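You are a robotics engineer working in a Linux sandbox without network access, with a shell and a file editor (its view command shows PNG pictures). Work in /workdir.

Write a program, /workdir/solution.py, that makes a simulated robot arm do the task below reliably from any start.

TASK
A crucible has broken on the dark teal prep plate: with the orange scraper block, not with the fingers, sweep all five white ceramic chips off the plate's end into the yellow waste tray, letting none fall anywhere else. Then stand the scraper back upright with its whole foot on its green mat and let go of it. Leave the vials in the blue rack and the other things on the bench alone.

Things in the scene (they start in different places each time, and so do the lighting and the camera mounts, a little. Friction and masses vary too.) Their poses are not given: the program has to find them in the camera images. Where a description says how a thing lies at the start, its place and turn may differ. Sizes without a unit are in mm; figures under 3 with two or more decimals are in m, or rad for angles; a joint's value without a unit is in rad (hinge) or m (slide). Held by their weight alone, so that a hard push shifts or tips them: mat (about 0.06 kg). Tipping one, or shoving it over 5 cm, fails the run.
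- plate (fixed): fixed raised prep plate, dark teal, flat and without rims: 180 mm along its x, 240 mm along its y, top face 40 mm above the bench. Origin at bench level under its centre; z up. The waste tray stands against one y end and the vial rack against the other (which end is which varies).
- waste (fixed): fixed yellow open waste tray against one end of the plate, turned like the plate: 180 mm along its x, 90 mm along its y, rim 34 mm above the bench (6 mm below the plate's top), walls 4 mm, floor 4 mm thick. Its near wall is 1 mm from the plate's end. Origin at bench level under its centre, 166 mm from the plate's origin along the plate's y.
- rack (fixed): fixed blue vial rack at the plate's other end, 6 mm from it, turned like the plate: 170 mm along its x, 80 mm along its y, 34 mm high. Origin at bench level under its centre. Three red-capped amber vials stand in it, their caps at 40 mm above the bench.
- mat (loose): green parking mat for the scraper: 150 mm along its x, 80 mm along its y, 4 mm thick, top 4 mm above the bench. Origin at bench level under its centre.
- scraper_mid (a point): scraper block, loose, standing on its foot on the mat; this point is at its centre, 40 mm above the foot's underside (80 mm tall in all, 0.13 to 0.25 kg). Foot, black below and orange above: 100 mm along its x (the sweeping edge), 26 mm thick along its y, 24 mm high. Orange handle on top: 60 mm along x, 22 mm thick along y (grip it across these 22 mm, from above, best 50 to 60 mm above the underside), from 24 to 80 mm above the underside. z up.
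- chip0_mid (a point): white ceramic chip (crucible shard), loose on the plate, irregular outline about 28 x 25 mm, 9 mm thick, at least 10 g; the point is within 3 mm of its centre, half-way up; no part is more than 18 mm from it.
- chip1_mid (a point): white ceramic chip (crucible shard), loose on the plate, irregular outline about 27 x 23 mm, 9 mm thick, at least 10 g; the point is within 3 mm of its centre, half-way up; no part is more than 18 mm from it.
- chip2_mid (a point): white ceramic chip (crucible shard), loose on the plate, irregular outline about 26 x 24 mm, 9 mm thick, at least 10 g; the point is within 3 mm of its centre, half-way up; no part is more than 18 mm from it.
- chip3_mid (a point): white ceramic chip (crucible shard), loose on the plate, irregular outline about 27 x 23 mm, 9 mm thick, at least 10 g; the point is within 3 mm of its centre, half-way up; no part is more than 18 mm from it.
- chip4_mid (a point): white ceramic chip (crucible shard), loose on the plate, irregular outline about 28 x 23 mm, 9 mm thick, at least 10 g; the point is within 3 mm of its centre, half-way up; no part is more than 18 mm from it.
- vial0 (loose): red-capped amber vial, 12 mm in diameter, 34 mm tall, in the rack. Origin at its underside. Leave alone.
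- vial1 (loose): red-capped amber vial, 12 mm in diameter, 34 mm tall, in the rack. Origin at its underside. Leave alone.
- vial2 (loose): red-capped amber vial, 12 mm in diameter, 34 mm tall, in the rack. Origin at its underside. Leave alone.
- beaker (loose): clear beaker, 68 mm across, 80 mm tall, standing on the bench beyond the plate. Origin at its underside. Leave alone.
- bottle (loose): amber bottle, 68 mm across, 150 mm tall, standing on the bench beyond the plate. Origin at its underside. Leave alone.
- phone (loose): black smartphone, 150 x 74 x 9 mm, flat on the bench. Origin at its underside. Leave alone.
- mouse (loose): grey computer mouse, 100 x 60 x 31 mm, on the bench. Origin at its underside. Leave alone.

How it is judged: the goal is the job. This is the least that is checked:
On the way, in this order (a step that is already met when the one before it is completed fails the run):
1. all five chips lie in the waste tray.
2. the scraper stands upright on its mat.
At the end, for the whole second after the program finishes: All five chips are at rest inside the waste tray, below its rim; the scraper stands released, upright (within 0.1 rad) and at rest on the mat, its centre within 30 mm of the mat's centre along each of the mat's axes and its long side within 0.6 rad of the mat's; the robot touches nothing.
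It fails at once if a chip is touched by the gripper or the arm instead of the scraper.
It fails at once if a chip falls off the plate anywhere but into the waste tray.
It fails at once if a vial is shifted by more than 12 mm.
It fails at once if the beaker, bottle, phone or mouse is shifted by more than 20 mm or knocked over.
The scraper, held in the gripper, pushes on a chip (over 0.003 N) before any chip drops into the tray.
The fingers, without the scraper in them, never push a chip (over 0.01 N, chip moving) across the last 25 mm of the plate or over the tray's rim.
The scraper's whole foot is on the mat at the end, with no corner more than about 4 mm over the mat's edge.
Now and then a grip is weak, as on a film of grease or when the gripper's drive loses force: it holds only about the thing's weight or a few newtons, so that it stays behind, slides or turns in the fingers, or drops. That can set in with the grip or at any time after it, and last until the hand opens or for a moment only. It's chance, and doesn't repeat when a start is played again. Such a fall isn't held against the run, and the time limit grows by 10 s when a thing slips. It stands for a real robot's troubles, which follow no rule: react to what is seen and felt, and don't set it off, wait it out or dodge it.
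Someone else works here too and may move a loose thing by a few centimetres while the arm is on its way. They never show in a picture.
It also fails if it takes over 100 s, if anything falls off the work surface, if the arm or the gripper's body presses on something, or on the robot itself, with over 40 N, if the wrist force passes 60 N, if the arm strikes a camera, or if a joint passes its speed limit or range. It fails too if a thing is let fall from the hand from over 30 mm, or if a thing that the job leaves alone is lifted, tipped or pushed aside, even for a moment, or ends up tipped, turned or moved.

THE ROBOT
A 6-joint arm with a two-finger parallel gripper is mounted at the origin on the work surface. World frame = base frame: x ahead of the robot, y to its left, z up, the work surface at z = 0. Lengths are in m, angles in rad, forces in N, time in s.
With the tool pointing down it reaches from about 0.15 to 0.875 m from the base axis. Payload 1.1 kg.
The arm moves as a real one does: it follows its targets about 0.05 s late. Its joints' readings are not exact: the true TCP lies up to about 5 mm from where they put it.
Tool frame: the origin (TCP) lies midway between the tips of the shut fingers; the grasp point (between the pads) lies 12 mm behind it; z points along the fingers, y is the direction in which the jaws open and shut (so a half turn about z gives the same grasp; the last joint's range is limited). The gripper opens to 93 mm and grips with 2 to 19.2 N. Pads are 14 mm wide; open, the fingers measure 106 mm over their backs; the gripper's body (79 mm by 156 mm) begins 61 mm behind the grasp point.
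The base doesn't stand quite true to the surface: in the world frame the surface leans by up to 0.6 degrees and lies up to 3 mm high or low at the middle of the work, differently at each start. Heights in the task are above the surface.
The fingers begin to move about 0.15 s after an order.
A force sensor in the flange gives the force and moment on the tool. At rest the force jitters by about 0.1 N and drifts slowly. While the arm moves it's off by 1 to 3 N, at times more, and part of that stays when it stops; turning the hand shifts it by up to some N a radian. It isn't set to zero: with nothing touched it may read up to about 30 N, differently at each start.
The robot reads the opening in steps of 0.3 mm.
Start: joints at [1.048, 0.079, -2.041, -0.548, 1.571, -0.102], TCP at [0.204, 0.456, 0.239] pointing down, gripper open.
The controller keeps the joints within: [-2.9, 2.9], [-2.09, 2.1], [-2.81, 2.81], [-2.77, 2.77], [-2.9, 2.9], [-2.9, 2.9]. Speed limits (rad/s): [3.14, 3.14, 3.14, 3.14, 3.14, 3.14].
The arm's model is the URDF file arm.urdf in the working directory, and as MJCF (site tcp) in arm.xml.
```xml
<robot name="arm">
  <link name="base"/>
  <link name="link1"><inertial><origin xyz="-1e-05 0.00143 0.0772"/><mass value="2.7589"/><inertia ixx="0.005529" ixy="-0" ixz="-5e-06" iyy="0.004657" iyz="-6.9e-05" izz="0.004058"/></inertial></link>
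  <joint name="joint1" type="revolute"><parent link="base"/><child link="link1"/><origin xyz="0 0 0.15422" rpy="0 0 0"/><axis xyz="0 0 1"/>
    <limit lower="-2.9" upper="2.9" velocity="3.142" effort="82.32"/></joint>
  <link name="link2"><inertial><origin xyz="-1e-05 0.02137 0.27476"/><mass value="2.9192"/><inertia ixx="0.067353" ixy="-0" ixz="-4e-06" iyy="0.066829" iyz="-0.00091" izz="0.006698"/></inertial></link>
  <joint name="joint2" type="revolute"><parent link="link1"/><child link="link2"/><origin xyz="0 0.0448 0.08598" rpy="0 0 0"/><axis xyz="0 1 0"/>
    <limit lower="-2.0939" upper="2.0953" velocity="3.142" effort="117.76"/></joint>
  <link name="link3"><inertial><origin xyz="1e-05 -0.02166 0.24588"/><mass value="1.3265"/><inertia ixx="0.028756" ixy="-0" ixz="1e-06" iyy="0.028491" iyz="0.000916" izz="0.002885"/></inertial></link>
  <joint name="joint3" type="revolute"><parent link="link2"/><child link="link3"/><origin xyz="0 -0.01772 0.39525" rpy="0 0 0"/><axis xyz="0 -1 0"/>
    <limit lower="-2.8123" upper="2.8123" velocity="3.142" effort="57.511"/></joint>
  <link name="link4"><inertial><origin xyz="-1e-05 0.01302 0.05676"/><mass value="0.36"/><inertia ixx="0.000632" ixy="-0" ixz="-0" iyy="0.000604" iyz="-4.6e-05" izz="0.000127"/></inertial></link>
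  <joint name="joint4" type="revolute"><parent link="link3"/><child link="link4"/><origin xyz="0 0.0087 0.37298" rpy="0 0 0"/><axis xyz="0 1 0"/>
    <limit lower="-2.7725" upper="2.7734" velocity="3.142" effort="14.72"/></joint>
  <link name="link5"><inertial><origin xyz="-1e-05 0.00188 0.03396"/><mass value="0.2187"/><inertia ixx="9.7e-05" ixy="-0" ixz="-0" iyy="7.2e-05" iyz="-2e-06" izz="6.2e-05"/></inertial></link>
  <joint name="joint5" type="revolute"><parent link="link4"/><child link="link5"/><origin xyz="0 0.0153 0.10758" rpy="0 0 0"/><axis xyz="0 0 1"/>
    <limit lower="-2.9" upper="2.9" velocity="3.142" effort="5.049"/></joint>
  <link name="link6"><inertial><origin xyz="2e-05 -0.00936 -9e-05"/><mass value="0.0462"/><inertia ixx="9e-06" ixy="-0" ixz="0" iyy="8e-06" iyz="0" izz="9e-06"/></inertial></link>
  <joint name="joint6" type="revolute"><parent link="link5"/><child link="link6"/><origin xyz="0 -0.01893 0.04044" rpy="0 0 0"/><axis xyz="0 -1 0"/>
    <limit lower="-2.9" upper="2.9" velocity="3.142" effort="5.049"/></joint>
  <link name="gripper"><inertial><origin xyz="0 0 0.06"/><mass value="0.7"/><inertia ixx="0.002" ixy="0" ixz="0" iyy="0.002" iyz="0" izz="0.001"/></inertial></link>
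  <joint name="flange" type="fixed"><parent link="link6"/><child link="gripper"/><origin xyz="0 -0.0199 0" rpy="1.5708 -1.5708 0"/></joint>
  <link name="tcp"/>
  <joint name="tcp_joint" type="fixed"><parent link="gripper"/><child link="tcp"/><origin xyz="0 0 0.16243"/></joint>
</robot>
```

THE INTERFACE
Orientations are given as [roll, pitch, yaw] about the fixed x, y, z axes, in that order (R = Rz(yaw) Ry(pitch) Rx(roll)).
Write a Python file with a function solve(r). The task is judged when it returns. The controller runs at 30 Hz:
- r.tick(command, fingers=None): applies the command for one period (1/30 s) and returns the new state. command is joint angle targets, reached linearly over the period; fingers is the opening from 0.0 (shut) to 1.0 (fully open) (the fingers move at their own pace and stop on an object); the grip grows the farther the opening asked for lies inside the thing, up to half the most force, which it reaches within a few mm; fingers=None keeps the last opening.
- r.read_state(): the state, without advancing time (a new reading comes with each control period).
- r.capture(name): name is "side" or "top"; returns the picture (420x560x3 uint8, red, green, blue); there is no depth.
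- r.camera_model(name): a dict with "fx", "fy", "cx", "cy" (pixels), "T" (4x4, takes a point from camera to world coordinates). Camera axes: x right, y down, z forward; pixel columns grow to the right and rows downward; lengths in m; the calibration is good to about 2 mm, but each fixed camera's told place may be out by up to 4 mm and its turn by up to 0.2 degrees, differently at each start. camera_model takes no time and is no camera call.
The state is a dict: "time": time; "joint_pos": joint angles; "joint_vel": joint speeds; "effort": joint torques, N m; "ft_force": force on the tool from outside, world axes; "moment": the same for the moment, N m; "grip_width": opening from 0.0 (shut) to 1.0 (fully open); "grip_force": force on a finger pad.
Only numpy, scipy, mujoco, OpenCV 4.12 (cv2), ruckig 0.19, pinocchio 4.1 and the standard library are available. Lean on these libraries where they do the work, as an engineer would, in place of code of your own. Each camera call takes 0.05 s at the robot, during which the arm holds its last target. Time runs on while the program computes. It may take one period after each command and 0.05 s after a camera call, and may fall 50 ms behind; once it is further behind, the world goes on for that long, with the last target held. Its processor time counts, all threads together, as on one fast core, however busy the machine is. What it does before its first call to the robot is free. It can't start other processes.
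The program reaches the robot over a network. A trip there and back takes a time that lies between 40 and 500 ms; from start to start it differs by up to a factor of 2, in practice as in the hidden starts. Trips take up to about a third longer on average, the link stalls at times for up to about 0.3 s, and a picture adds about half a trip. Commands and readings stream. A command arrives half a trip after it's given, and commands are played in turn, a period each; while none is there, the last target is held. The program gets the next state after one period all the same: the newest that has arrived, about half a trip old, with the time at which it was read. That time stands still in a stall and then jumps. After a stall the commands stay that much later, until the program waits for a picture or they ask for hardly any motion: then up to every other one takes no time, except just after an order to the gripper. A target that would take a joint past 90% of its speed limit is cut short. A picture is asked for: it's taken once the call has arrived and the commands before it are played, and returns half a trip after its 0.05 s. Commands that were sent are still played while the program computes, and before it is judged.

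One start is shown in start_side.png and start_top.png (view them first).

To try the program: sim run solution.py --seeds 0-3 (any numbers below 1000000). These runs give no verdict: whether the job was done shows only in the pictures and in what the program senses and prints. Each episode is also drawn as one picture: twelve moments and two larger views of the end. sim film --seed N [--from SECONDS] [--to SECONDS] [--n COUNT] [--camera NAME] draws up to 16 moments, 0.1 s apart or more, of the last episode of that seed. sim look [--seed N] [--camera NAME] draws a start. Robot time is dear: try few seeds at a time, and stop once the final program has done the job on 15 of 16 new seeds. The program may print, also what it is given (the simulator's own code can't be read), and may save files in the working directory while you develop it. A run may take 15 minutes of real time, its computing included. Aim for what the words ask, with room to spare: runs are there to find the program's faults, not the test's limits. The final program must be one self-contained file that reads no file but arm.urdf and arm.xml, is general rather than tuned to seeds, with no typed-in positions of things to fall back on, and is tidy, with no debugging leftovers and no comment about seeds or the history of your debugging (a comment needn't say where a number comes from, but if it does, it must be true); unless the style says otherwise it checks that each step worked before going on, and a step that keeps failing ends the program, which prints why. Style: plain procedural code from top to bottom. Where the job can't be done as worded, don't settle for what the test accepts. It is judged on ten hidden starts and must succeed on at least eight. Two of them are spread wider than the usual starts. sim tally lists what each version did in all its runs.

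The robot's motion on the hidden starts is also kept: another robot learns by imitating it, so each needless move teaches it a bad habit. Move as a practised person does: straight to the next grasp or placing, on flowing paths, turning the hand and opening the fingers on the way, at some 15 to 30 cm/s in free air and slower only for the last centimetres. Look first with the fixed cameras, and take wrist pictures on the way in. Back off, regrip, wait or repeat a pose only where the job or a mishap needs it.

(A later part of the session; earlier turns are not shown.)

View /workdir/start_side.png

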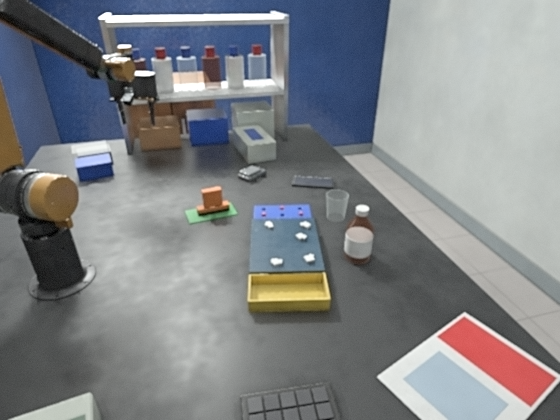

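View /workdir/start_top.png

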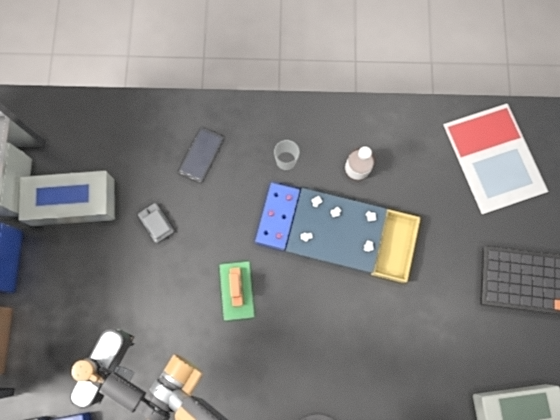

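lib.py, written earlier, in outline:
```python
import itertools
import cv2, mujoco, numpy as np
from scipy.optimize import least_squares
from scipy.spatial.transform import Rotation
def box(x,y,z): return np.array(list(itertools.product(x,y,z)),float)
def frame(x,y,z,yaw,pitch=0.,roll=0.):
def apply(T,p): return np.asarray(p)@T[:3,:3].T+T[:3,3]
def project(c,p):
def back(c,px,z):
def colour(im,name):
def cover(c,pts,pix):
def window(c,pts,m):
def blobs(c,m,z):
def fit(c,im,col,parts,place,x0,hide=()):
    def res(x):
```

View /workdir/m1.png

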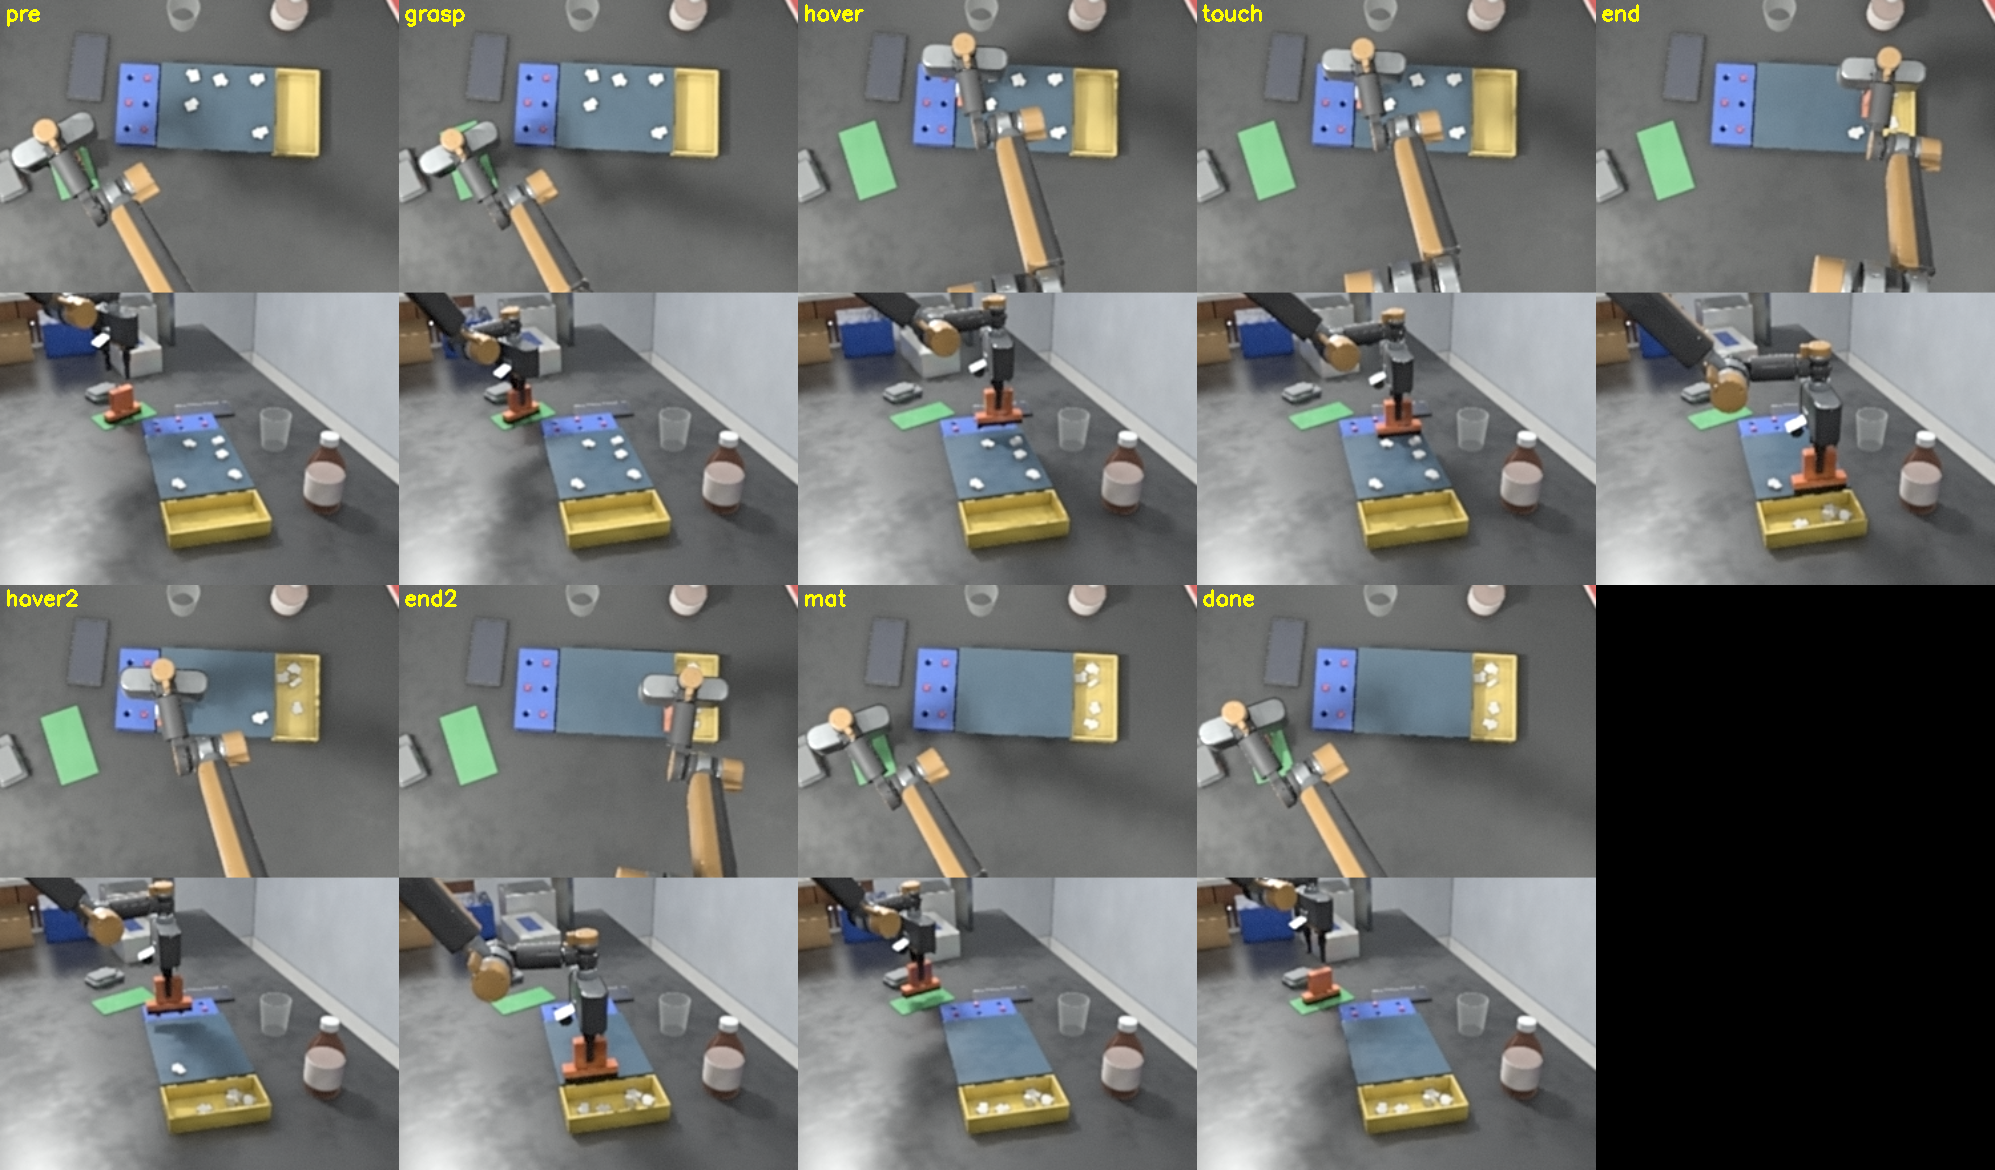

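```bash
cd /workdir; sim film --seed 0 --from 5.6 --to 7.1 --n 12 --camera side
cat > t4.py <<'E'
from lib import *
import lib,pickle
np.set_printoptions(precision=2,suppress=True,linewidth=200)
def colour(im,name):
    f=im.astype(np.float32);R,G,B=f[...,0],f[...,1],f[...,2];V=np.maximum(np.maximum(R,G),B)+20
    m={'yellow':lambda:(G-B-.6*np.abs(R-G)-.03*V)/.2,'blue':lambda:(B-G-.13*V)/.15,'green':lambda:(G-np.maximum(R,B))/.2,
    'orange':lambda:np.minimum((R-B-.06*V)/.3,(R-G-.45*(G-B)+.0*V)/.05)}[name]()
    return np.clip(m/V,0,1)
lib.colour=colour
o=[]
for i in range(12):
    d=pickle.load(open(f'data/s{i}.pkl','rb'))
    st,m,s,L,e=scene(d)
    pl=lambda x:frame(x[0],x[1],0,x[2]);ps=lambda x:frame(x[0],x[1],.004,x[2])
    c,im=d['side_m'],d['side'];R=c['T'][:3,:3]
    def sh(T,ref):
        z=(apply(T,ref)-c['T'][:3,3])@R[:,2]
        def f(x):
            A=T.copy();A[:3,3]+=R[:,:2]@x;return A
        return f,390/z
    out=[]
    for col,parts,T,hide in(('orange',[HANDLE,FOOTO],ps(s),[]),('green',[MAT],pl(m),None),('yellow',[TRAY],pl(st),None),('blue',[RACK],pl(st),None)):
        f,k=sh(T,parts[0].mean(0))
        if col=='orange':x,er=fit(c,im,col,parts,f,np.zeros(2));x0=x*k
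        else:
            c2=dict(c,cx=c['cx']+x0[0],cy=c['cy']+x0[1])
            hide=[apply(ps(s),p) for p in(HANDLE,FOOT)] if col=='green' else [apply(pl(st),PLATE)] if (np.cos(st[2])>0)==(col=='yellow') else []
            x,er=fit(c2,im,col,parts,f,np.zeros(2),hide);x=x+x0/k
        out.append(np.r_[x*k,er])
    print(i,round(L,4),np.round(e,2),'far' if np.cos(st[2])>0 else 'near',*out)
    if i<6:o.append(np.hstack([colour(d[k],'orange') for k in('top','side')]))
cv2.imwrite('m1.png',np.vstack([np.hstack(o[i:i+2]) for i in (0,2,4)])*255)
E
python t4.py 2>&1 | grep -v WARN
```

View /workdir/m1.png

```text
picture: /workdir/pics/part_0_0.png
0 0.335 [0.09 0.02 0.12 0.12] far [-1.22 -0.8   0.1 ] [-1.1   0.04  0.07] [-0.94 -2.3   0.03] [-1.5  -0.65  0.08]
1 0.3379 [0.1  0.02 0.1  0.14] far [1.59 0.91 0.08] [1.94 2.63 0.12] [ 0.14 -0.15  0.06] [1.29 1.74 0.1 ]
2 0.336 [0.05 0.01 0.06 0.11] far [-1.4   0.43  0.08] [-1.49  0.25  0.06] [-0.15 -0.18  0.04] [-1.59 -0.53  0.15]
3 0.3356 [0.05 0.02 0.11 0.12] far [0.14 1.5  0.08] [-0.23  2.37  0.1 ] [0.45 1.29 0.04] [-1.36  1.2   1.91]
4 0.3367 [0.07 0.02 0.07 0.12] far [-0.18 -0.82  0.08] [ 0.08 -0.24  0.08] [ 1.34 -3.12  0.03] [-0.3  -2.18  0.07]
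5 0.336 [0.04 0.05 0.07 0.12] near [-0.37 -0.39  0.07] [-0.21 -0.63  0.12] [ 1.14 -0.34  0.06] [-0.38 -1.94  0.03]
6 0.3373 [0.05 0.05 0.13 0.15] near [ 0.29 -2.06  0.07] [ 0.54 -0.42  0.12] [-0.24 -3.01  0.09] [-0.37 -3.77  0.02]
7 0.3342 [0.03 0.05 0.26 0.11] far [-1.33 -1.86  0.06] [-0.72  0.29  0.11] [-1.26 -3.01  0.03] [-2.31 -1.82  0.08]
8 0.3361 [0.05 0.06 0.07 0.17] near [0.08 0.55 0.12] [-0.03  2.18  0.11] [-1.66  0.14  0.12] [-2.15 -0.96  0.01]
9 0.337 [0.04 0.03 0.13 0.14] near [-2.91  0.49  0.07] [-2.14  1.09  0.09] [-3.3  -1.7   0.03] [-2.72 -0.34  0.06]
10 0.3366 [0.12 0.02 0.06 0.09] far [-0.7  -2.3   0.06] [-1.14 -1.59  0.09] [-0.99 -5.43  0.04] [-0.31 -4.08  0.07]
11 0.3355 [0.07 0.09 0.06 0.15] near [1.81 0.   0.06] [1.75 0.74 0.07] [ 2.3  -0.51  0.16] [ 1.8  -3.49  0.03]
```

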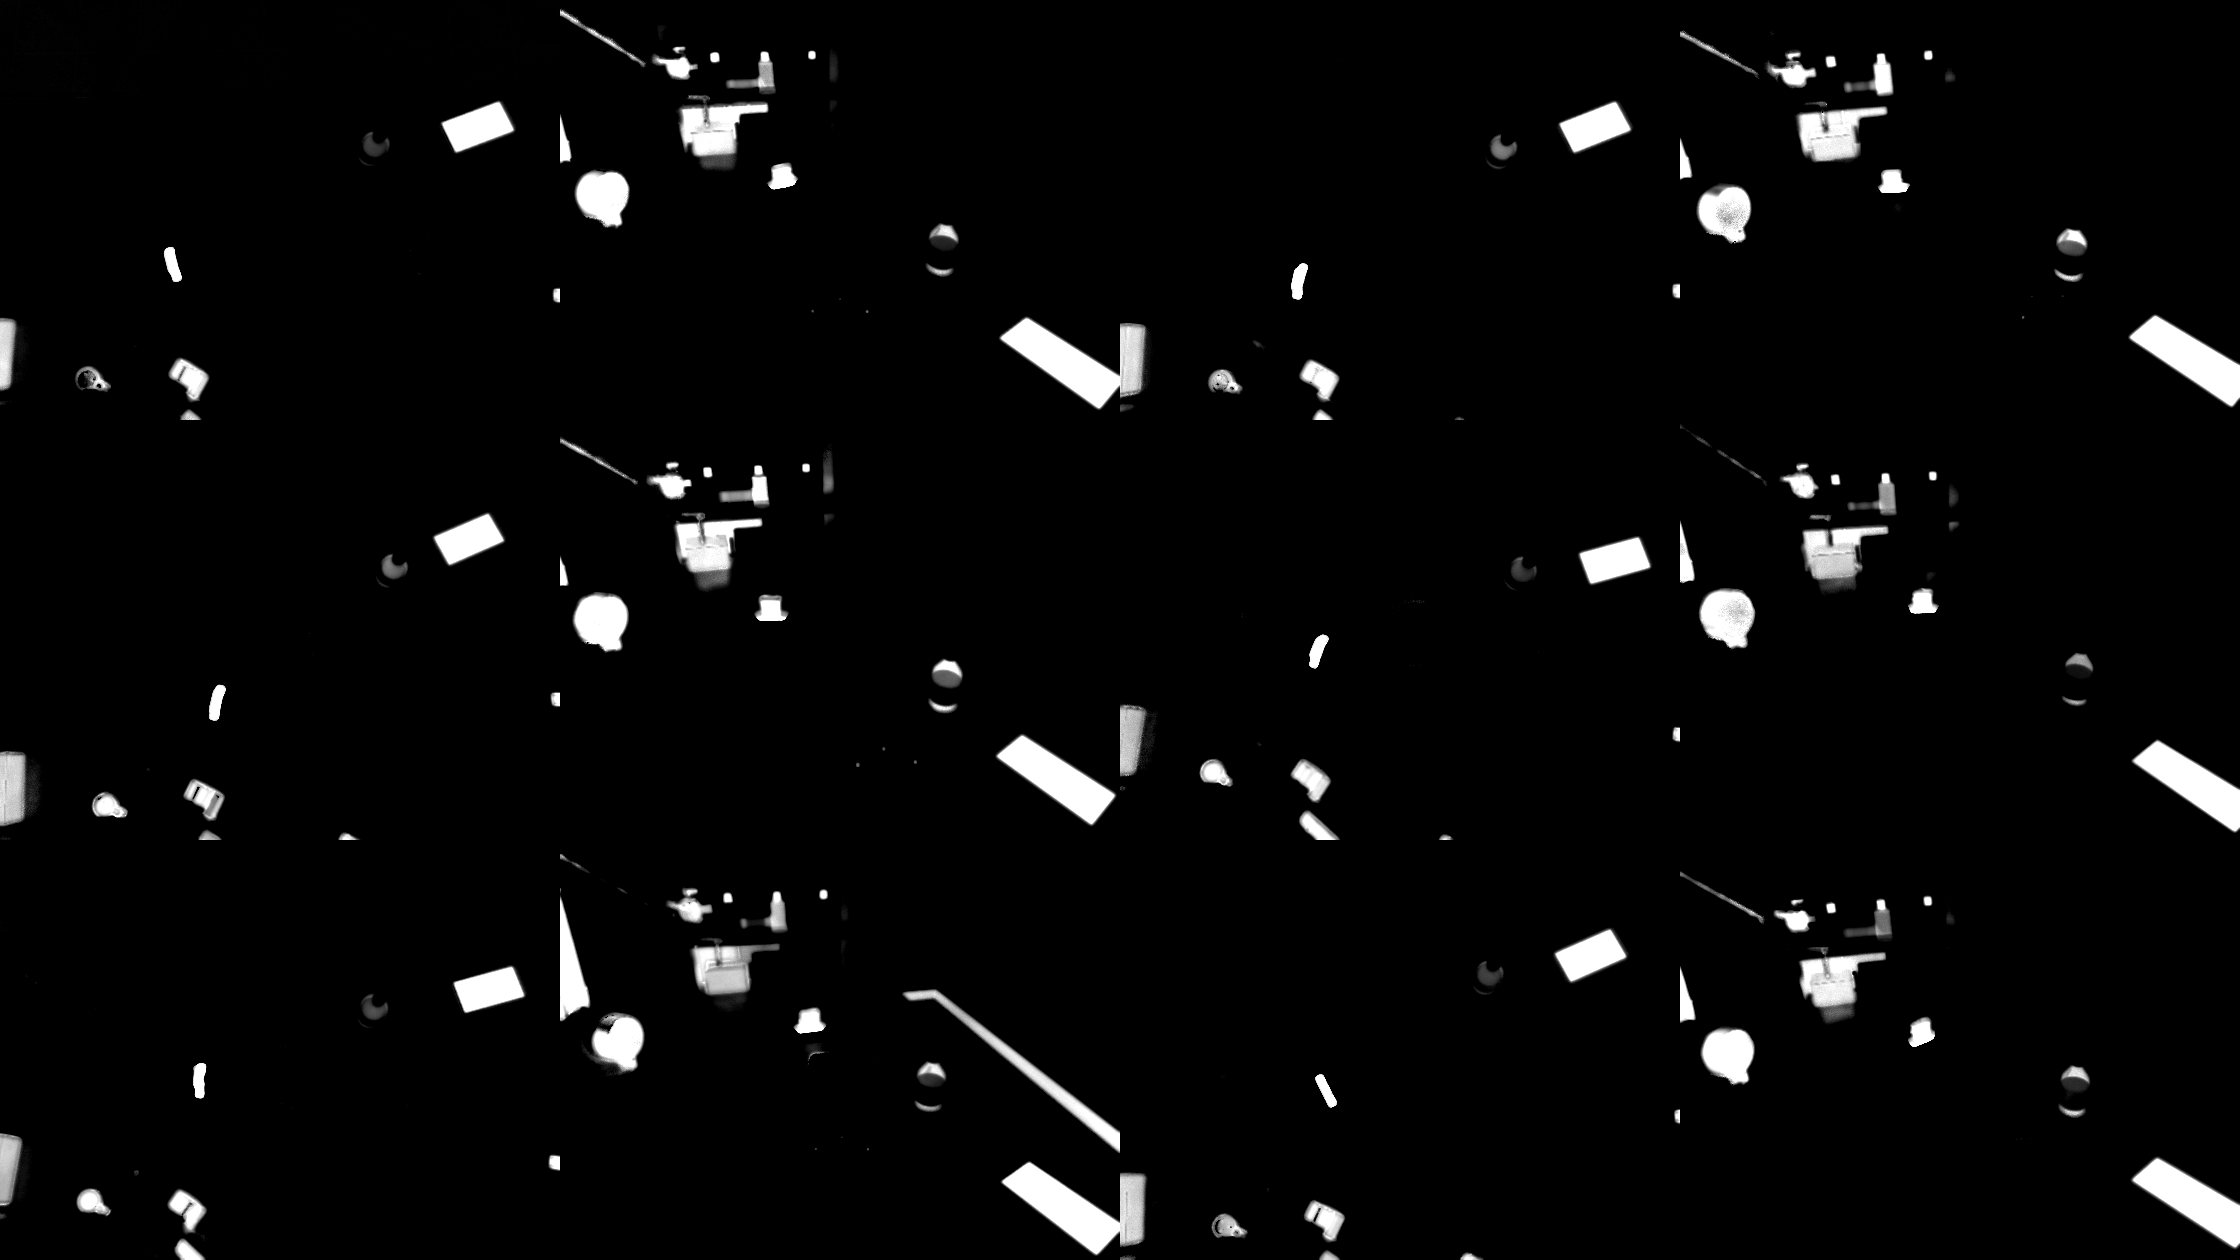

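View /workdir/pics/part_0_0.png

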